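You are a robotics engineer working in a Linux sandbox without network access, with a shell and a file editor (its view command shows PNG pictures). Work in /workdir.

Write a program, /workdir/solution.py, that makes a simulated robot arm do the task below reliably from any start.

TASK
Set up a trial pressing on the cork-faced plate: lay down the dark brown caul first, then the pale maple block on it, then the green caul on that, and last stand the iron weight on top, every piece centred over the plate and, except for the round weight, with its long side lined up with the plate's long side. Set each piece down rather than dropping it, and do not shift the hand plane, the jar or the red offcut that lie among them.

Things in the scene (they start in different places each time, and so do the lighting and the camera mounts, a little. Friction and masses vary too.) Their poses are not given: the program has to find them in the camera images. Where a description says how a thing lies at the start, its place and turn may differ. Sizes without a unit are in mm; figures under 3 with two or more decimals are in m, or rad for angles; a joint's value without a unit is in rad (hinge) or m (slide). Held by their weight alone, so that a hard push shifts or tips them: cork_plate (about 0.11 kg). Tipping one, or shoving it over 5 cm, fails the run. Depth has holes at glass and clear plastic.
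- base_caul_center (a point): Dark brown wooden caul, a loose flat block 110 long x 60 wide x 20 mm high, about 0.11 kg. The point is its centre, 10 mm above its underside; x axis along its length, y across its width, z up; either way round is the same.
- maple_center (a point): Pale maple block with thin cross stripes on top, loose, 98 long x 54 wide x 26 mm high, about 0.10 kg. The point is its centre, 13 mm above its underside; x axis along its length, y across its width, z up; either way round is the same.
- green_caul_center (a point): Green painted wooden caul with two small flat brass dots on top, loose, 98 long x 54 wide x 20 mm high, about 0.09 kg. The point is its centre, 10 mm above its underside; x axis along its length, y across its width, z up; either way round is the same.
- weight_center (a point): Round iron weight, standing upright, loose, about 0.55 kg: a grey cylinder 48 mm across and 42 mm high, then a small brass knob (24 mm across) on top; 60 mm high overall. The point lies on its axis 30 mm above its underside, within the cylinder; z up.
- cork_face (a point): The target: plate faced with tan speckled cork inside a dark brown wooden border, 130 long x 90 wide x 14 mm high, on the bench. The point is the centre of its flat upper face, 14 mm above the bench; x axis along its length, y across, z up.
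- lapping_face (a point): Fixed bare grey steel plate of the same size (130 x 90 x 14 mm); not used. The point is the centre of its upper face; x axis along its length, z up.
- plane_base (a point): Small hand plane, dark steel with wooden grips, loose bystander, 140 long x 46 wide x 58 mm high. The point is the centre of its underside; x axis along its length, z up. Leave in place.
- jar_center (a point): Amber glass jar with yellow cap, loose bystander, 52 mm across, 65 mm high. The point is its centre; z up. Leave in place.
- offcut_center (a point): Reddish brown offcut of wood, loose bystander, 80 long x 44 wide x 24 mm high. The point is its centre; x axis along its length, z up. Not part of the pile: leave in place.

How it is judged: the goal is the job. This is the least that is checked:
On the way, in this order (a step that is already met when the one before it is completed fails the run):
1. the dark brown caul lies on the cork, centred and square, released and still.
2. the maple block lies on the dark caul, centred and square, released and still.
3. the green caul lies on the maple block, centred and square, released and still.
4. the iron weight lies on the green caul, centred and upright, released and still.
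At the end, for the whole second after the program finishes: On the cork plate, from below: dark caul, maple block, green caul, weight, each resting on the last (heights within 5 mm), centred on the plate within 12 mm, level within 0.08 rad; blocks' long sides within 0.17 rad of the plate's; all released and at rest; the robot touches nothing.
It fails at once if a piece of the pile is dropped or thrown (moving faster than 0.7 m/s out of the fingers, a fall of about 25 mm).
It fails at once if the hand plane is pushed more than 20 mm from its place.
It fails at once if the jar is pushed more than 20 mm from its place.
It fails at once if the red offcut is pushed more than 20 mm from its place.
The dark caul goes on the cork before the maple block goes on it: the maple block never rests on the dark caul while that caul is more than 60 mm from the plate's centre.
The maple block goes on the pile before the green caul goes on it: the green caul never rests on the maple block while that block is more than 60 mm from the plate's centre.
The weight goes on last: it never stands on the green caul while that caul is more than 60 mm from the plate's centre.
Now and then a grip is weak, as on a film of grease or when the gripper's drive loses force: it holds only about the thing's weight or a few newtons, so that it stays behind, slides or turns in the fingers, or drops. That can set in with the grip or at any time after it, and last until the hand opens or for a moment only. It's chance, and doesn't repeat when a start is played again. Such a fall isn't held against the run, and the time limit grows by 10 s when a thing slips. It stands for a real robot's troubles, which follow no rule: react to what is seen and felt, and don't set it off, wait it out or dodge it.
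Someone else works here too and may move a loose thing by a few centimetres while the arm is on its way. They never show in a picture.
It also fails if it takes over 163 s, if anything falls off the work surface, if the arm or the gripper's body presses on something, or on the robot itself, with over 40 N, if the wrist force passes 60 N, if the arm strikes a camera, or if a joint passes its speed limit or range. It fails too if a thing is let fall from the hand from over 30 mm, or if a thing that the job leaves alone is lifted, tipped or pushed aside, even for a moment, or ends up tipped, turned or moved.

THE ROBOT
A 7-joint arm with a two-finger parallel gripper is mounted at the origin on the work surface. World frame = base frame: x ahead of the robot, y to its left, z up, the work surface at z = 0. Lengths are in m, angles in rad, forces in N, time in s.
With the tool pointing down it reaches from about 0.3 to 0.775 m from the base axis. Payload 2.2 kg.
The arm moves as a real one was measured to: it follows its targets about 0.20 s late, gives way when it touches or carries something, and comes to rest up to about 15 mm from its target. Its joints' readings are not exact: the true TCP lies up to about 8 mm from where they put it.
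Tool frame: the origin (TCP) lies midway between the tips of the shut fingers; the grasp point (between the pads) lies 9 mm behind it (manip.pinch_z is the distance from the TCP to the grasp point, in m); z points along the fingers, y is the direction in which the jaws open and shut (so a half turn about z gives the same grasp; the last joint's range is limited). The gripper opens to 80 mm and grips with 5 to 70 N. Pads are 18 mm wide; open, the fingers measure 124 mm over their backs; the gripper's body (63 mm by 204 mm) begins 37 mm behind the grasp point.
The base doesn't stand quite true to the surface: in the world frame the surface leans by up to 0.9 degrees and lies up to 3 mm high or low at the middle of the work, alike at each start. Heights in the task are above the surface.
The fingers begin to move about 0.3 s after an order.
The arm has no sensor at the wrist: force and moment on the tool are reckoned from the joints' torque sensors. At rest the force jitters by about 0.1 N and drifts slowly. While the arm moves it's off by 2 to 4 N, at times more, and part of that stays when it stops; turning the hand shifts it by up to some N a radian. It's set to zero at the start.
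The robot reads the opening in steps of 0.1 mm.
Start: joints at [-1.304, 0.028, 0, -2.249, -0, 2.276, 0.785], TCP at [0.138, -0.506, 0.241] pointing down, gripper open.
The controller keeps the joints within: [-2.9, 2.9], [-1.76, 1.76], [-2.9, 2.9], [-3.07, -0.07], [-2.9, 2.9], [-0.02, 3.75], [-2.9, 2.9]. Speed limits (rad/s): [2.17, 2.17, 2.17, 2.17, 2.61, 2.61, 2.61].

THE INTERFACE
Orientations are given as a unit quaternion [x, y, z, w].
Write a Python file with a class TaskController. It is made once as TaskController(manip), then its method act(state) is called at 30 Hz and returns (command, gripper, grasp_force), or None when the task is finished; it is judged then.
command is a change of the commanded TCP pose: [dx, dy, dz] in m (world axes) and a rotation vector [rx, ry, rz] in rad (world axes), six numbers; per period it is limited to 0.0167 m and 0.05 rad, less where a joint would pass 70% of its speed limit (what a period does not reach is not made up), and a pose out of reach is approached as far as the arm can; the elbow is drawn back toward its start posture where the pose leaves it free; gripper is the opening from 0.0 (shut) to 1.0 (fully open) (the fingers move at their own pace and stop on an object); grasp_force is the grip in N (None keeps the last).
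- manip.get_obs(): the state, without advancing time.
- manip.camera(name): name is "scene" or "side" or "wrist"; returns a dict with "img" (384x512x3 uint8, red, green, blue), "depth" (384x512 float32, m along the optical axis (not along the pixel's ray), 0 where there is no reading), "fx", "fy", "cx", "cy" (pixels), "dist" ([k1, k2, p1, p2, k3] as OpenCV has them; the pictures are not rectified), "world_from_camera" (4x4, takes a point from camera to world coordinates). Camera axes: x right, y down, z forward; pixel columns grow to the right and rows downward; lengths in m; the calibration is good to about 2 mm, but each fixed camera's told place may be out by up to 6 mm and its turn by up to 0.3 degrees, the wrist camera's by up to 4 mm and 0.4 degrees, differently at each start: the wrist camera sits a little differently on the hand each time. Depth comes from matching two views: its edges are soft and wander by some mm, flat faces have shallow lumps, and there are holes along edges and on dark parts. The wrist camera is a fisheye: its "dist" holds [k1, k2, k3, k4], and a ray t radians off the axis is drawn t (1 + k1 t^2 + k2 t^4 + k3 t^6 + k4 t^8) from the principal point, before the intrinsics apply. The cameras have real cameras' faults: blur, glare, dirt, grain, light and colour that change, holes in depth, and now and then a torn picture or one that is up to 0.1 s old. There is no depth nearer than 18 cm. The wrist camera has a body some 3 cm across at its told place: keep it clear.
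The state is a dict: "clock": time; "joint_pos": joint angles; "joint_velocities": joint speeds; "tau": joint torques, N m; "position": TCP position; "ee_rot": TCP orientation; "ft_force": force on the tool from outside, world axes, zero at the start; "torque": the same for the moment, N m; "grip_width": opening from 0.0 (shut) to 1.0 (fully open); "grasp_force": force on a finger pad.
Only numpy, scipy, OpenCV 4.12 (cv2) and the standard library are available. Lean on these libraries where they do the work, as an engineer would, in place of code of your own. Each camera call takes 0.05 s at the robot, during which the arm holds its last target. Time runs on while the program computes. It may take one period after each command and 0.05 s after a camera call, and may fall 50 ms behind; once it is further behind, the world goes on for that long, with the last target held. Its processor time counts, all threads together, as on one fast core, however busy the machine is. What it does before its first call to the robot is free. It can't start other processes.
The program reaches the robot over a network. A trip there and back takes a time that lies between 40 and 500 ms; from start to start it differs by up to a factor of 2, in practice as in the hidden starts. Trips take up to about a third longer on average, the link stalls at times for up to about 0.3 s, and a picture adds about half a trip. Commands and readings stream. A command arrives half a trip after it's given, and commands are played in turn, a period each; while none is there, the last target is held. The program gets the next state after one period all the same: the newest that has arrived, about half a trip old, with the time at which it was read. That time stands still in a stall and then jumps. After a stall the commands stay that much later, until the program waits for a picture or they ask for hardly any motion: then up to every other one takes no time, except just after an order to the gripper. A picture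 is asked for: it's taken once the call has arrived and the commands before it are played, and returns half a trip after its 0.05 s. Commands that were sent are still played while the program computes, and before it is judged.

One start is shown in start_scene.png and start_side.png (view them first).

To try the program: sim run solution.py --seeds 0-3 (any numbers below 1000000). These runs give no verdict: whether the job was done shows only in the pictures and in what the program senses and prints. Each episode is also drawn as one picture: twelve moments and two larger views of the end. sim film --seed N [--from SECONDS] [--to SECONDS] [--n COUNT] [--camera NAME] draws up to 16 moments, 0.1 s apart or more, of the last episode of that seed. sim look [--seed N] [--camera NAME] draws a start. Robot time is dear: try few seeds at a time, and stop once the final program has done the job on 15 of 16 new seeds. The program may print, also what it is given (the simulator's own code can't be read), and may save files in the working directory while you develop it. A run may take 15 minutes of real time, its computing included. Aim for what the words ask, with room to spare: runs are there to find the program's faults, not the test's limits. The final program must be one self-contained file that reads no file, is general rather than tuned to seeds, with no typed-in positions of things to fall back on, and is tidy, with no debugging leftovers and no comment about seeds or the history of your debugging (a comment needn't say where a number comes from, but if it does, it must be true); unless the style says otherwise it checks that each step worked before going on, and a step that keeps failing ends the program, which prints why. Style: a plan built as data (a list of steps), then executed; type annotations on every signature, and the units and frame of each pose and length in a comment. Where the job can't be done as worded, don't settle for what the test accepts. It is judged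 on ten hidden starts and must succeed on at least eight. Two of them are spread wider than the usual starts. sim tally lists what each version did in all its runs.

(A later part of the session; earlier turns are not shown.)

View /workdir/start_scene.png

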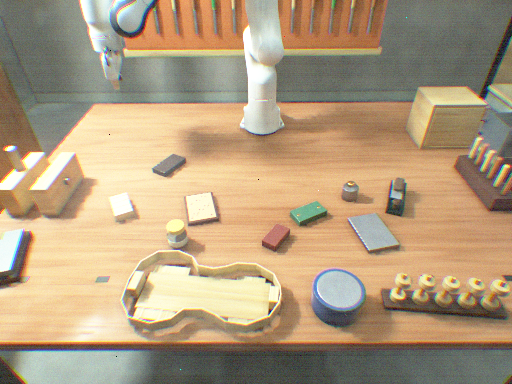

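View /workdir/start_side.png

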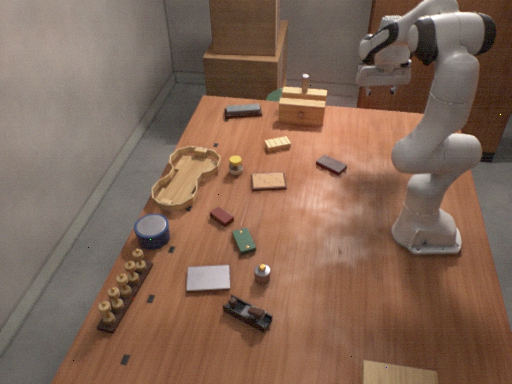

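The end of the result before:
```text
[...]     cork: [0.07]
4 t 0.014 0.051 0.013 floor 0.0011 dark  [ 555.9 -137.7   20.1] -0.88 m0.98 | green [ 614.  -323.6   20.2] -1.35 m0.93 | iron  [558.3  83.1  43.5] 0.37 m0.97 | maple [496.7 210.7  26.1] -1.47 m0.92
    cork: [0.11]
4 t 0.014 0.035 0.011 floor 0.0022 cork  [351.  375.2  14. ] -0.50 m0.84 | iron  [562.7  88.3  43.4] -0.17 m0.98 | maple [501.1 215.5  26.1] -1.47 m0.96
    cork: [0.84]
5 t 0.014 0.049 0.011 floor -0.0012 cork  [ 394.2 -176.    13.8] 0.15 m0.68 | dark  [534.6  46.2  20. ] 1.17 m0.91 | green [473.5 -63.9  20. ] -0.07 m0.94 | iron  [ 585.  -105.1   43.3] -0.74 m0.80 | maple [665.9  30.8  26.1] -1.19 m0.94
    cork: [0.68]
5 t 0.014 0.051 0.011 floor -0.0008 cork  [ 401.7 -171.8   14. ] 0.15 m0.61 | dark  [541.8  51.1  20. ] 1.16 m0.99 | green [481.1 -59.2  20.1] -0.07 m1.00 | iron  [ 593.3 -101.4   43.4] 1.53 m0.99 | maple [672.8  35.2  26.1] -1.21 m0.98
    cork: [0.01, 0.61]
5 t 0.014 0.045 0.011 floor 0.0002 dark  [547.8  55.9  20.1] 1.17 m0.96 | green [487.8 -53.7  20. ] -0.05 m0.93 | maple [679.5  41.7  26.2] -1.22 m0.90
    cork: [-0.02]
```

```bash
cd /workdir; cat > patch.py <<'E'

import pickle as _pk, os as _os, sys as _sys
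_TC = TaskController
_cg = choose_grasp
_ctl = []
def _t(): return _ctl[0].arm.state['clock']
def choose_grasp(thing, goal, obstacles, body):
    g, gl = _cg(thing, goal, obstacles, body)
    print(f"  [{_t():.1f}] grasp {thing.shape.name} at {(thing.pose.p*1e3).round(1)} cost {g.cost:.1f} tip {(g.tool.p*1e3).round()} open {g.opening:.3f} twist {(thing.pose*g.tool).twist:.2f}->{(gl*g.tool).twist:.2f} merit {thing.merit:.2f}")
    return g, gl
_pick0 = Job._pick
def _pick(self, thing, grasp):
    r = yield from _pick0(self, thing, grasp)
    print(f"  [{_t():.1f}] held w {self.arm.width*1e3:.1f} off {((self.arm.pose.inv()*thing.pose).p*1e3).round(1)} F {self.arm.state['ft_force'].round(1)}")
    return r
Job._pick = _pick
_lt0 = Arm.lower_to_touch
def _lt(self, goal, lowest, force):
    t=_t(); r = yield from _lt0(self, goal, lowest, force)
    print(f"  [{t:.1f}-{_t():.1f}] touch {r} err {((self.pose.p-goal.p)*1e3).round(1)} F {self.lift:.1f}/{force:.1f}")
    return r
Arm.lower_to_touch = _lt
class _M:
    def __init__(s, m): s.m=m; s.fr=[]
    def camera(s, n):
        f=s.m.camera(n); s.fr.append(dict(f, t=_t(), name=n)); return f
class TaskController(_TC):
    def __init__(s, manip):
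        super().__init__(_M(manip)); s.log=[]; _ctl[:]=[s]
    def act(s, st):
        c = super().act(st)
        s.log.append((st, s.arm._target.p.copy(), s.arm.opening))
        if c is None or (st['clock']>158 and not hasattr(s,'sv')):
            s.sv=1; name='data/r%s.pkl'%_os.urandom(2).hex(); print('  log',name)
            _pk.dump((s.log, s.manip.fr), open(name,'wb'))
        return c
_cal=Job.calibrate
def _c(self):
    yield from _cal(self); print(f"  [{_t():.1f}] mount err {(self.mount_error*1e3).round(1)} plate {(self.seen[PLATE].pose.p*1e3).round()}")
PLAN[1]=replace(PLAN[1],action=_c)
E
cat > go.sh <<'E'
cat solution.py patch.py > dev.py; sim run dev.py --seeds $1
E
time sh go.sh 0-1
```

```text
seed 0: ran (96.52 s, 0.18 s of it while the program computed)
  peaks (forces smoothed over 0.04 s; joint_speed as a share of its limit): {'wrist_N': 7.31, 'joint_speed': 0.7}
  printed:
      [14.5] mount err [ 3.4 -0.3  0.7] plate [ 354. -367.   14.]
      [17.4] grasp dark caul at [ 525.3 -260.3   20. ] cost 0.0 tip [  0.   0. -13.] open 0.080 twist 0.05->0.74 merit 1.00
      [21.0] held w 59.3 off [ -1.   -0.2 -11.9] F [-7.2 -0.2  0.6]
      [23.9-25.2] touch True err [-1.6  1.8  1.1] F -0.2/3.7
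    dark caul is +2.3, -0.1 mm off centre, -0.0 mm in height, +0.010 rad off square
      [31.2] grasp maple block at [ 559.2 -124.7   26. ] cost 1.0 tip [  3.   0. -11.] open 0.074 twist 0.57->0.73 merit 0.98
      [34.8] held w 53.4 off [ -0.1  -1.8 -11.6] F [-10.3  -6.5  -1.5]
      [38.2-39.7] touch True err [ 1.9 -2.3 -0.9] F 4.3/2.5
    maple block is -2.4, +2.6 mm off centre, -0.1 mm in height, -0.015 rad off square
      [47.6] grasp green caul at [365.3 359.5  20. ] cost 0.0 tip [  0.   0. -13.] open 0.074 twist -0.46->0.73 merit 0.98
      [51.2] held w 53.4 off [ -1.6   1.6 -14. ] F [-10.4  -7.3   2.9]
      [58.8-60.2] touch True err [-1.4  1.5  0.4] F 0.8/5.7
    63.9 s: could not stack the green caul: the green caul is not on the pile
    71.3 s: could not stack the green caul: cannot measure the green caul from close by
    79.2 s: could not stack the green caul: cannot measure the green caul from close by
    87.1 s: could not stack the green caul: cannot measure the green caul from close by
    95.0 s: could not stack the green caul: cannot measure the green caul from close by
    Giving up: failed 5 times to stack the green caul.
      log data/r2bbc.pkl
seed 1: stopped at 111.16 s: the program stopped with an error, or used up its computing time (111.16 s)
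  peaks (forces smoothed over 0.04 s; joint_speed as a share of its limit): {'wrist_N': 9.69, 'joint_speed': 0.69}
  printed:
    Traceback (most recent call last):
      File "/workdir/dev.py", line 953, in act
        _pk.dump((s.log, s.manip.fr), open(name,'wb'))
        ~~~~~~~~^^^^^^^^^^^^^^^^^^^^^^^^^^^^^^^^^^^^^^
    OSError: [Errno 27] File too large
      [14.3] mount err [3.  3.9 0.6] plate [406. 171.  14.]
      [18.4] grasp dark caul at [581.4  70.6  20.1] cost 1.5 tip [-31.   0. -13.] open 0.080 twist -0.71->-0.62 merit 0.98
      [25.6] held w 59.4 off [-32.    1.  -15.1] F [3.5 5.4 1.6]
      [29.4-30.5] touch True err [1.4 0.3 0.5] F 2.3/4.7
    dark caul is -1.1, +0.4 mm off centre, +0.2 mm in height, +0.015 rad off square
      [37.6] grasp maple block at [ 440.3 -402.8   26.1] cost 0.0 tip [  0.   0. -13.] open 0.074 twist -0.22->-0.65 merit 1.00
      [45.0] held w 53.4 off [  1.2  -0.1 -11.7] F [ 1.5  1.5 -1.6]
      [50.2-51.7] touch True err [ 3.8  1.4 -0. ] F 8.2/6.8
    55.9 s: could not stack the maple block: the maple block is not on the pile
    69.1 s: could not stack the maple block: cannot measure the maple block from close by
    83.1 s: could not stack the maple block: cannot measure the maple block from close by
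    97.0 s: could not stack the maple block: cannot measure the maple block from close by
    111.1 s: could not stack the maple block: cannot measure the maple block from close by
    Giving up: failed 5 times to stack the maple block.
      log data/r212b.pkl
seed 0 drawn, picture: /workdir/pics/film_20_0.png
seed 1 drawn, picture: /workdir/pics/film_20_1.png
2 run

real	1m2.905s
user	0m0.022s
sys	0m0.014s
```

View /workdir/pics/film_20_0.png

```bash
cd /workdir; rm data/r212b.pkl; cat > fr.py <<'E'
import pickle,sys,cv2,numpy as np,solution as S
from scipy.spatial.transform import Rotation as R
M=np.array([[5e-4,-.9353,-.354,.0771],[1,1e-4,.0011,.0139],[-9e-4,-.354,.9353,-.093],[0,0,0,1]])
def load(n):
    log,fr=pickle.load(open(f'data/{n}.pkl','rb'))
    for f in fr:
        if f['depth'].dtype==np.uint16: f['depth']=f['depth'].astype(np.float32)/2e4
        if f['img'].ndim<3: f['img']=cv2.imdecode(f['img'],1)
    return log,fr
def view(f):
    return S.View(f,S.pixel_rays(f),S.Job._camera_pose(f),(f['world_from_camera']@np.linalg.inv(M))[:3,3])
if __name__=='__main__':
    log,fr=load(sys.argv[1]);print([round(f['t'],1) for f in fr]);cols=[]
    for t in sys.argv[2:]:
        f=min(fr,key=lambda f:abs(f['t']-float(t)));v=view(f)
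        dv=cv2.applyColorMap(np.clip((v.heights+.005)/.13*255,0,255).astype(np.uint8),cv2.COLORMAP_TURBO);dv[f['depth']==0]=0
        cols.append(np.vstack([f['img'][...,::-1],dv]))
        print(f['t'],{s.name:((x.pose.p*1e3).round(1),round(x.merit,2)) for s,x in v.things.items()})
        for fa in v._flat_faces(): print('   ',fa.plane.p.round(3),round(fa.plane.r.magnitude(),2),np.round(cv2.minAreaRect(fa.points.astype('f4'))[1],3),len(fa.rim),round(fa.greenness(),3))
    cv2.imwrite('a.png',np.hstack(cols))
E
python3 fr.py r2bbc 41 62.8 66
cat > lg.py <<'E'
import pickle,sys,numpy as np
log=pickle.load(open(f'data/{sys.argv[1]}.pkl','rb'))[0]
for st,p,o in log[::int(sys.argv[4]) if len(sys.argv)>4 else 4]:
    if float(sys.argv[2])<st['clock']<float(sys.argv[3]): print('%.2f'%st['clock'],(st['position']*1e3).round(1),((p-st['position'])*1e3).round(1),st['ft_force'].round(1),'w %.1f/%.0f gf %.1f q7 %.2f'%(st['grip_width']*80,o*1e3,st['grasp_force'],st['joint_pos'][6]))
E
python3 lg.py r2bbc 31 42
```

View /workdir/a.png

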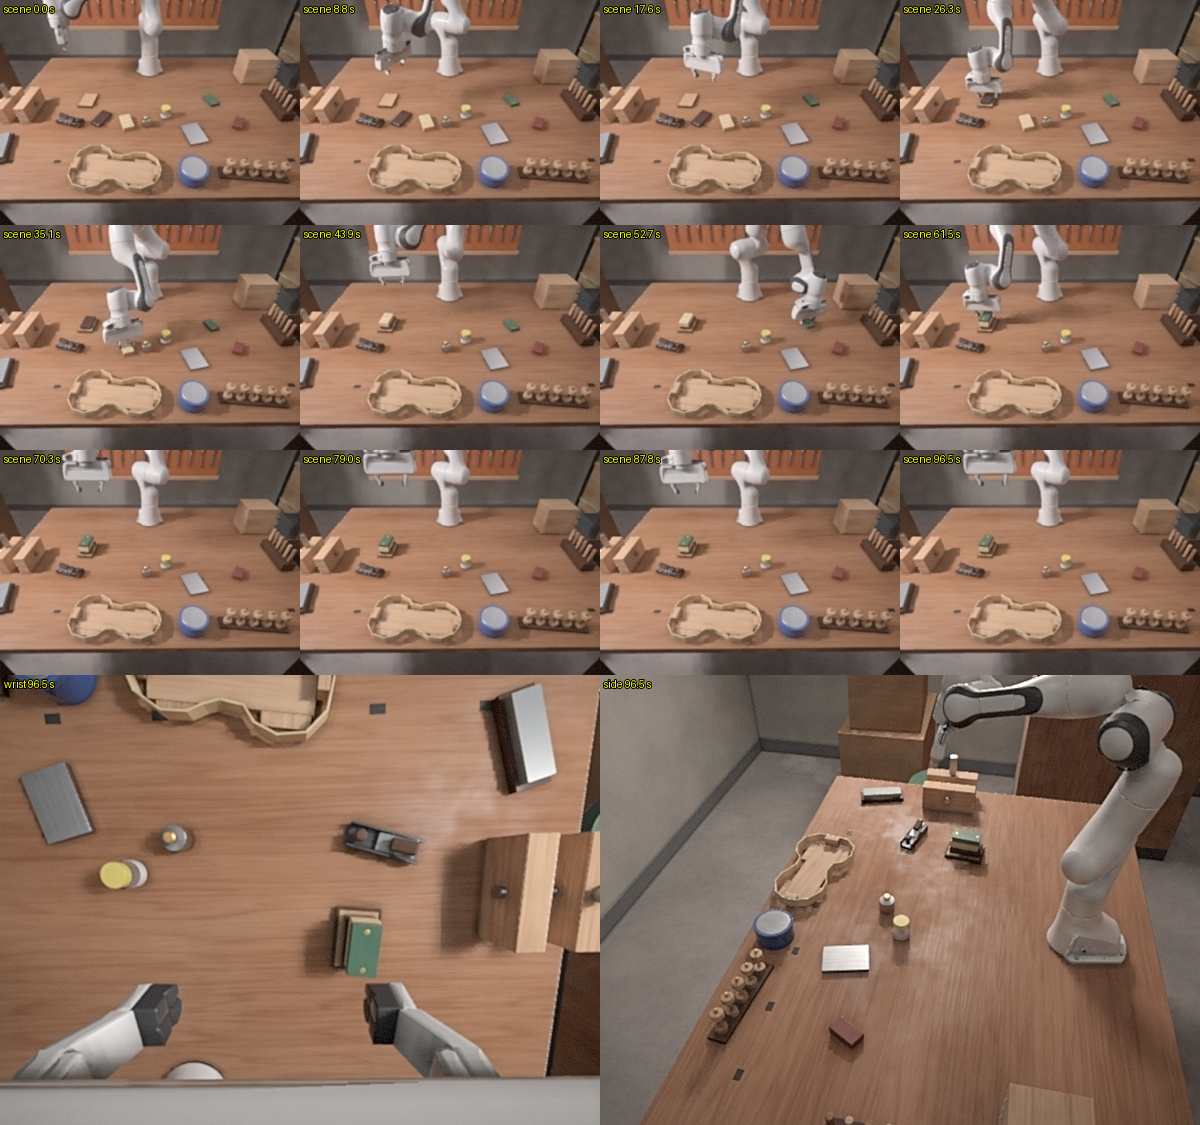

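```text
[0.0, 2.5, 4.2, 6.2, 9.4, 9.7, 14.1, 14.3, 16.9, 17.2, 28.4, 28.8, 30.7, 31.0, 42.8, 43.0, 47.1, 47.4, 63.3, 63.5, 63.7, 64.8, 65.0, 67.1, 69.0, 69.2, 71.1, 72.8, 73.0, 74.9, 76.7, 76.9, 78.8, 80.8, 81.1, 83.1, 84.8, 85.0, 86.9, 88.6, 88.8, 90.7, 92.5, 92.9, 94.8]
42.7917 {'maple block': (array([ 352.7, -371.7,   59.8]), 0.98)}
    [ 0.355 -0.373  0.06 ] 0.0 [0.054 0.097] 292 0.0
    [ 0.355 -0.373  0.06 ] 0.0 [0.054 0.097] 292 0.0
63.325 {}
    [ 0.351 -0.369  0.08 ] 0.0 [0.057 0.097] 262 0.14
64.9667 {}
    [ 0.35  -0.369  0.08 ] 0.0 [0.056 0.099] 261 0.137
31.29 [ 485.8 -132.3  220. ] [ 8.3 -2.3 -3.6] [-8.6 -6.2 -1.4] w 80.0/74 gf 0.0 q7 -0.02
31.43 [ 485.8 -132.3  220. ] [ 19.8  -0.4 -20.5] [-8.7 -6.3 -1.4] w 80.0/74 gf 0.0 q7 -0.02
31.56 [ 488.2 -132.6  218.2] [ 34.    2.5 -42.8] [-9.9 -6.3 -0.3] w 80.0/74 gf 0.0 q7 -0.02
31.69 [ 495.7 -131.4  208.3] [ 43.9   4.1 -58.4] [-9.5 -5.9 -0.7] w 75.7/74 gf 0.0 q7 -0.02
31.82 [ 508.4 -127.9  188.7] [ 45.7   2.9 -60. ] [-9.9 -5.5 -1. ] w 74.1/74 gf 0.0 q7 -0.05
31.96 [ 523.7 -125.   163.7] [ 38.    1.3 -46.1] [-9.3 -6.2 -2.3] w 74.0/74 gf 0.0 q7 -0.10
32.09 [ 538.5 -121.8  139. ] [ 23.5  -1.8 -27.1] [-9.5 -6.  -2.6] w 74.0/74 gf 0.0 q7 -0.16
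32.22 [ 548.6 -119.6  121.6] [ 13.4  -4.1 -28. ] [-10.1  -5.9  -3. ] w 74.0/74 gf 0.0 q7 -0.19
32.36 [ 554.  -120.   110.8] [  8.1  -3.6 -40.2] [-10.3  -5.3  -1.3] w 74.0/74 gf 0.0 q7 -0.21
32.49 [ 554.9 -120.8   99.5] [  7.1  -2.8 -47.2] [-10.4  -5.3  -2.3] w 74.0/74 gf 0.0 q7 -0.22
32.62 [ 553.9 -120.8   81.1] [ 10.2  -3.6 -33.8] [-9.9 -8.  -1.3] w 74.0/74 gf 0.0 q7 -0.24
32.75 [ 553.  -120.6   61.8] [ 15.8  -5.4 -15. ] [-9.9 -6.2 -0.6] w 74.0/74 gf 0.0 q7 -0.26
32.89 [ 554.6 -121.2   47.9] [15.3 -5.1 -1.3] [-12.3  -6.   -1.6] w 74.0/74 gf 0.0 q7 -0.26
33.02 [ 560.2 -122.6   45.6] [ 9.  -3.6  2.3] [-12.   -5.7  -1.4] w 74.0/74 gf 0.0 q7 -0.27
33.16 [ 564.  -123.4   47. ] [ 4.5 -2.9 -5.7] [-11.1  -5.4  -1.6] w 74.0/74 gf 0.0 q7 -0.27
33.29 [ 565.  -123.6   47.9] [  2.4  -2.6 -13.4] [-11.1  -5.6  -1.5] w 74.0/74 gf 0.0 q7 -0.27
33.42 [ 564.9 -123.9   45.7] [  1.6  -2.2 -17.8] [-10.3  -5.7  -0.8] w 74.0/74 gf 0.0 q7 -0.27
33.56 [ 563.4 -124.1   39.2] [  3.2  -2.  -17.9] [-10.1  -5.7  -1.9] w 74.0/74 gf 0.0 q7 -0.27
33.69 [ 561.4 -123.9   31.6] [  5.6  -2.  -13.2] [-9.7 -5.8 -2.3] w 74.0/74 gf 0.0 q7 -0.27
33.83 [ 560.1 -123.7   24.6] [ 7.7 -2.2 -6.7] [-9.5 -5.8 -2. ] w 74.0/74 gf 0.0 q7 -0.27
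33.95 [ 560.3 -123.8   20.2] [ 8.  -2.1 -2.9] [-10.3  -6.8  -1.6] w 74.0/74 gf 0.0 q7 -0.27
34.09 [ 561.6 -124.1   18.3] [ 6.7 -1.8 -1.1] [-10.1  -6.5  -1.9] w 74.0/0 gf 0.0 q7 -0.27
34.22 [ 562.5 -124.5   18.1] [ 5.7 -1.4 -0.8] [-10.6  -6.6  -2.1] w 74.0/0 gf 0.0 q7 -0.27
34.35 [ 562.9 -124.8   18.1] [ 5.3 -1.1 -0.8] [-10.   -6.6  -2.1] w 74.0/0 gf 0.0 q7 -0.27
34.49 [ 563.2 -124.9   18.2] [ 5.1 -1.  -0.9] [-10.1  -6.7  -2. ] w 68.5/0 gf 0.0 q7 -0.26
34.62 [ 563.4 -124.9   18.2] [ 4.8 -0.9 -0.9] [-10.4  -6.2  -1.4] w 55.9/0 gf 0.6 q7 -0.26
34.76 [ 563.6 -124.9   18.2] [ 4.6 -0.9 -0.9] [-10.3  -6.5  -1.5] w 53.4/0 gf 39.8 q7 -0.25
34.89 [ 563.8 -125.    18.2] [ 4.5 -0.9  6.9] [-10.3  -6.5  -1.6] w 53.4/0 gf 39.8 q7 -0.24
35.02 [ 564.  -125.    18.2] [ 4.3 -0.9 20.3] [-10.1  -6.5  -3.1] w 53.4/0 gf 39.8 q7 -0.23
35.15 [ 564.8 -124.8   19.2] [ 3.3 -1.2 24.2] [-9.9 -6.7 -4.3] w 53.4/0 gf 39.8 q7 -0.22
35.29 [ 568.2 -125.4   25.5] [-4.2 -2.9 17.2] [-10.7  -6.9  -4.5] w 53.4/0 gf 39.8 q7 -0.22
35.42 [ 571.9 -126.6   33.2] [-16.6  -7.1   8.3] [-9.4 -7.8 -4.6] w 53.4/0 gf 39.8 q7 -0.21
35.56 [ 570.8 -128.3   35.7] [-26.6 -16.1   5.8] [-8.9 -7.3 -4.2] w 53.4/0 gf 39.8 q7 -0.21
35.68 [ 563.9 -132.1   34. ] [-34.3 -25.2   7.5] [-8.2 -6.3 -4.3] w 53.4/0 gf 39.8 q7 -0.21
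35.83 [ 552.3 -142.1   32.1] [-40.4 -29.8   9.4] [-10.7  -6.1  -3.3] w 53.4/0 gf 39.8 q7 -0.21
35.96 [ 538.8 -155.8   31.7] [-47.  -32.    9.8] [-9.3 -5.5 -2.4] w 53.4/0 gf 39.8 q7 -0.21
36.09 [ 522.1 -171.    31.7] [-52.  -33.8   9.8] [-8.  -5.  -2.1] w 53.4/0 gf 39.8 q7 -0.21
36.23 [ 502.7 -187.    31.8] [-54.7 -35.9   9.6] [-6.2 -3.7 -4.2] w 53.4/0 gf 39.8 q7 -0.21
36.36 [ 481.2 -204.1   32. ] [-54.2 -38.3  11.9] [-10.1  -4.5  -4.7] w 53.4/0 gf 39.8 q7 -0.21
36.49 [ 458.6 -222.5   32.4] [-47.5 -37.4  27.6] [-9.2 -3.3 -5.1] w 53.4/0 gf 39.8 q7 -0.22
36.62 [ 437.2 -241.5   34.8] [-40.2 -37.   39.4] [-10.4  -3.1  -5.1] w 53.4/0 gf 39.8 q7 -0.22
36.76 [ 421.9 -260.8   46.3] [-37.8 -39.4  30.3] [-9.9 -4.2 -5.6] w 53.4/0 gf 39.8 q7 -0.22
36.89 [ 408.4 -280.    61.8] [-33.9 -41.1  14.8] [-6.5 -2.5 -3. ] w 53.4/0 gf 39.8 q7 -0.23
37.02 [ 392.9 -301.2   71.2] [-25.2 -38.1   5.5] [-7.8 -3.1 -5.3] w 53.4/0 gf 39.8 q7 -0.23
37.16 [ 378.6 -318.7   73.3] [-15.6 -35.3   3.4] [-7.8 -3.  -2.8] w 53.4/0 gf 39.8 q7 -0.24
37.29 [ 368.8 -333.    73.5] [ -8.7 -31.    3.2] [-8.  -4.3 -3.7] w 53.4/0 gf 39.8 q7 -0.24
37.42 [ 362.8 -346.7   74.7] [ -4.1 -21.8   2. ] [-7.  -4.6 -3.3] w 53.4/0 gf 39.8 q7 -0.24
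37.56 [ 359.6 -357.2   76.2] [  0.1 -12.7   1. ] [-7.4 -4.  -3.6] w 53.4/0 gf 39.8 q7 -0.24
37.69 [ 358.3 -362.7   77.2] [ 1.4 -9.  -0.5] [-8.4 -4.6 -3.7] w 53.4/0 gf 39.8 q7 -0.24
37.83 [ 358.8 -364.3   77.8] [ 0.4 -8.5 -1.7] [-8.2 -4.  -3.5] w 53.4/0 gf 39.8 q7 -0.25
37.96 [ 359.2 -365.5   78.1] [ 0.1 -8.  -2.2] [-8.2 -3.9 -3.7] w 53.4/0 gf 39.8 q7 -0.25
38.08 [ 358.9 -366.7   77.7] [ 0.3 -7.4 -2.1] [-8.6 -3.7 -3.7] w 53.4/0 gf 39.8 q7 -0.26
38.22 [ 358.7 -367.5   77.1] [ 0.4 -6.8 -4.3] [-8.  -4.6 -3.5] w 53.4/0 gf 39.8 q7 -0.26
38.36 [ 358.7 -368.2   76.6] [ 0.5 -6.2 -9.1] [-7.3 -4.3 -3.3] w 53.4/0 gf 39.8 q7 -0.27
38.49 [ 358.  -368.6   75.2] [  1.4  -5.8 -13. ] [-7.1 -4.3 -3.1] w 53.4/0 gf 39.8 q7 -0.27
38.62 [ 356.3 -368.7   71.2] [  4.1  -5.6 -14.4] [-7.9 -4.5 -3.6] w 53.4/0 gf 39.8 q7 -0.28
38.76 [ 355.5 -368.3   65.8] [  6.1  -6.2 -13. ] [-7.3 -4.3 -3.4] w 53.4/0 gf 39.8 q7 -0.28
38.88 [ 356.  -367.9   60.8] [  6.1  -7.  -10.7] [-7.6 -4.6 -3.4] w 53.4/0 gf 39.8 q7 -0.28
39.02 [ 357.6 -367.8   56.1] [ 4.6 -7.4 -8.6] [-7.6 -3.1 -3.6] w 53.4/0 gf 39.8 q7 -0.28
39.16 [ 358.8 -368.    52.7] [ 3.2 -7.3 -7.9] [-8.1 -1.8 -3.2] w 53.4/0 gf 39.8 q7 -0.28
39.29 [ 359.1 -368.5   50. ] [ 2.7 -6.8 -7.8] [-8.2 -2.5 -3.3] w 53.4/0 gf 39.8 q7 -0.28
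39.42 [ 359.8 -369.8   49.6] [  1.6  -4.9 -10.1] [-8.5 -1.2 -0.2] w 53.4/0 gf 39.9 q7 -0.28
39.56 [ 360.3 -370.7   49.4] [ 1.  -3.8 -9.9] [-9.  -0.4  2.8] w 53.4/0 gf 39.9 q7 -0.28
39.68 [ 360.6 -371.    49.4] [ 1.3 -4.3 -5.9] [-9.5 -0.   4.7] w 53.4/74 gf 39.9 q7 -0.28
39.83 [ 360.8 -371.2   49.6] [ 1.1 -4.2 -6.1] [-8.8 -1.   0.5] w 53.4/74 gf 39.9 q7 -0.28
39.96 [ 360.9 -371.2   49.6] [ 1.  -4.2 -6.1] [-8.8 -0.9  0.3] w 53.4/74 gf 39.9 q7 -0.28
40.08 [ 360.9 -371.1   49.5] [ 1.  -4.2 -6. ] [-8.4 -1.4 -2.5] w 55.5/74 gf 0.0 q7 -0.28
40.23 [ 360.2 -370.3   47.4] [ 1.7 -5.1 -3.9] [-8.1 -2.  -2.6] w 68.1/74 gf 0.0 q7 -0.28
40.36 [ 359.9 -369.9   46. ] [ 2.  -5.5 -2.5] [-8.  -2.1 -2.4] w 73.7/74 gf 0.0 q7 -0.28
40.49 [ 360.1 -369.9   45.6] [ 1.8 -5.4 -1.5] [-8.2 -1.9 -2.1] w 74.0/74 gf 0.0 q7 -0.28
40.62 [ 360.2 -370.    45.7] [ 1.6 -5.3 10.7] [-8.1 -1.6 -2.1] w 74.0/74 gf 0.0 q7 -0.28
40.76 [ 360.5 -370.3   45.9] [ 1.4 -5.1 33. ] [-8.4 -1.2 -2.3] w 74.0/74 gf 0.0 q7 -0.28
40.89 [ 362.7 -371.9   49.5] [-0.8 -3.4 54.7] [-9.8 -1.  -3.4] w 74.0/74 gf 0.0 q7 -0.28
41.02 [ 367.1 -374.3   64.2] [-5.3 -1.1 60.7] [-9.3 -2.1 -4.2] w 74.0/74 gf 0.0 q7 -0.28
41.16 [ 370.3 -378.4   88.8] [-8.4  3.1 44.6] [-7.1 -3.4 -4.7] w 74.0/74 gf 0.0 q7 -0.28
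41.29 [ 371.4 -381.7  114.1] [-12.4   7.9  27.6] [-7.5 -3.9 -3.1] w 74.0/80 gf 0.0 q7 -0.28
41.42 [ 370.5 -381.7  129.7] [-19.1  12.   33. ] [-7.  -3.  -3.8] w 74.0/80 gf 0.0 q7 -0.29
41.56 [ 367.9 -377.8  137.2] [-26.4  13.5  53.2] [-7.8 -1.7 -4.7] w 74.0/80 gf 0.0 q7 -0.30
41.69 [ 362.4 -374.5  149.9] [-31.1  15.7  69. ] [-8.5 -1.8 -5.2] w 79.2/80 gf 0.0 q7 -0.33
41.83 [ 353.7 -371.3  172. ] [-30.6  17.   70.1] [-8.2 -3.1 -4.1] w 80.0/80 gf 0.0 q7 -0.34
41.96 [ 341.7 -367.8  199.7] [-22.9  15.9  54.5] [-8.2 -4.  -2.9] w 80.0/80 gf 0.0 q7 -0.34
```

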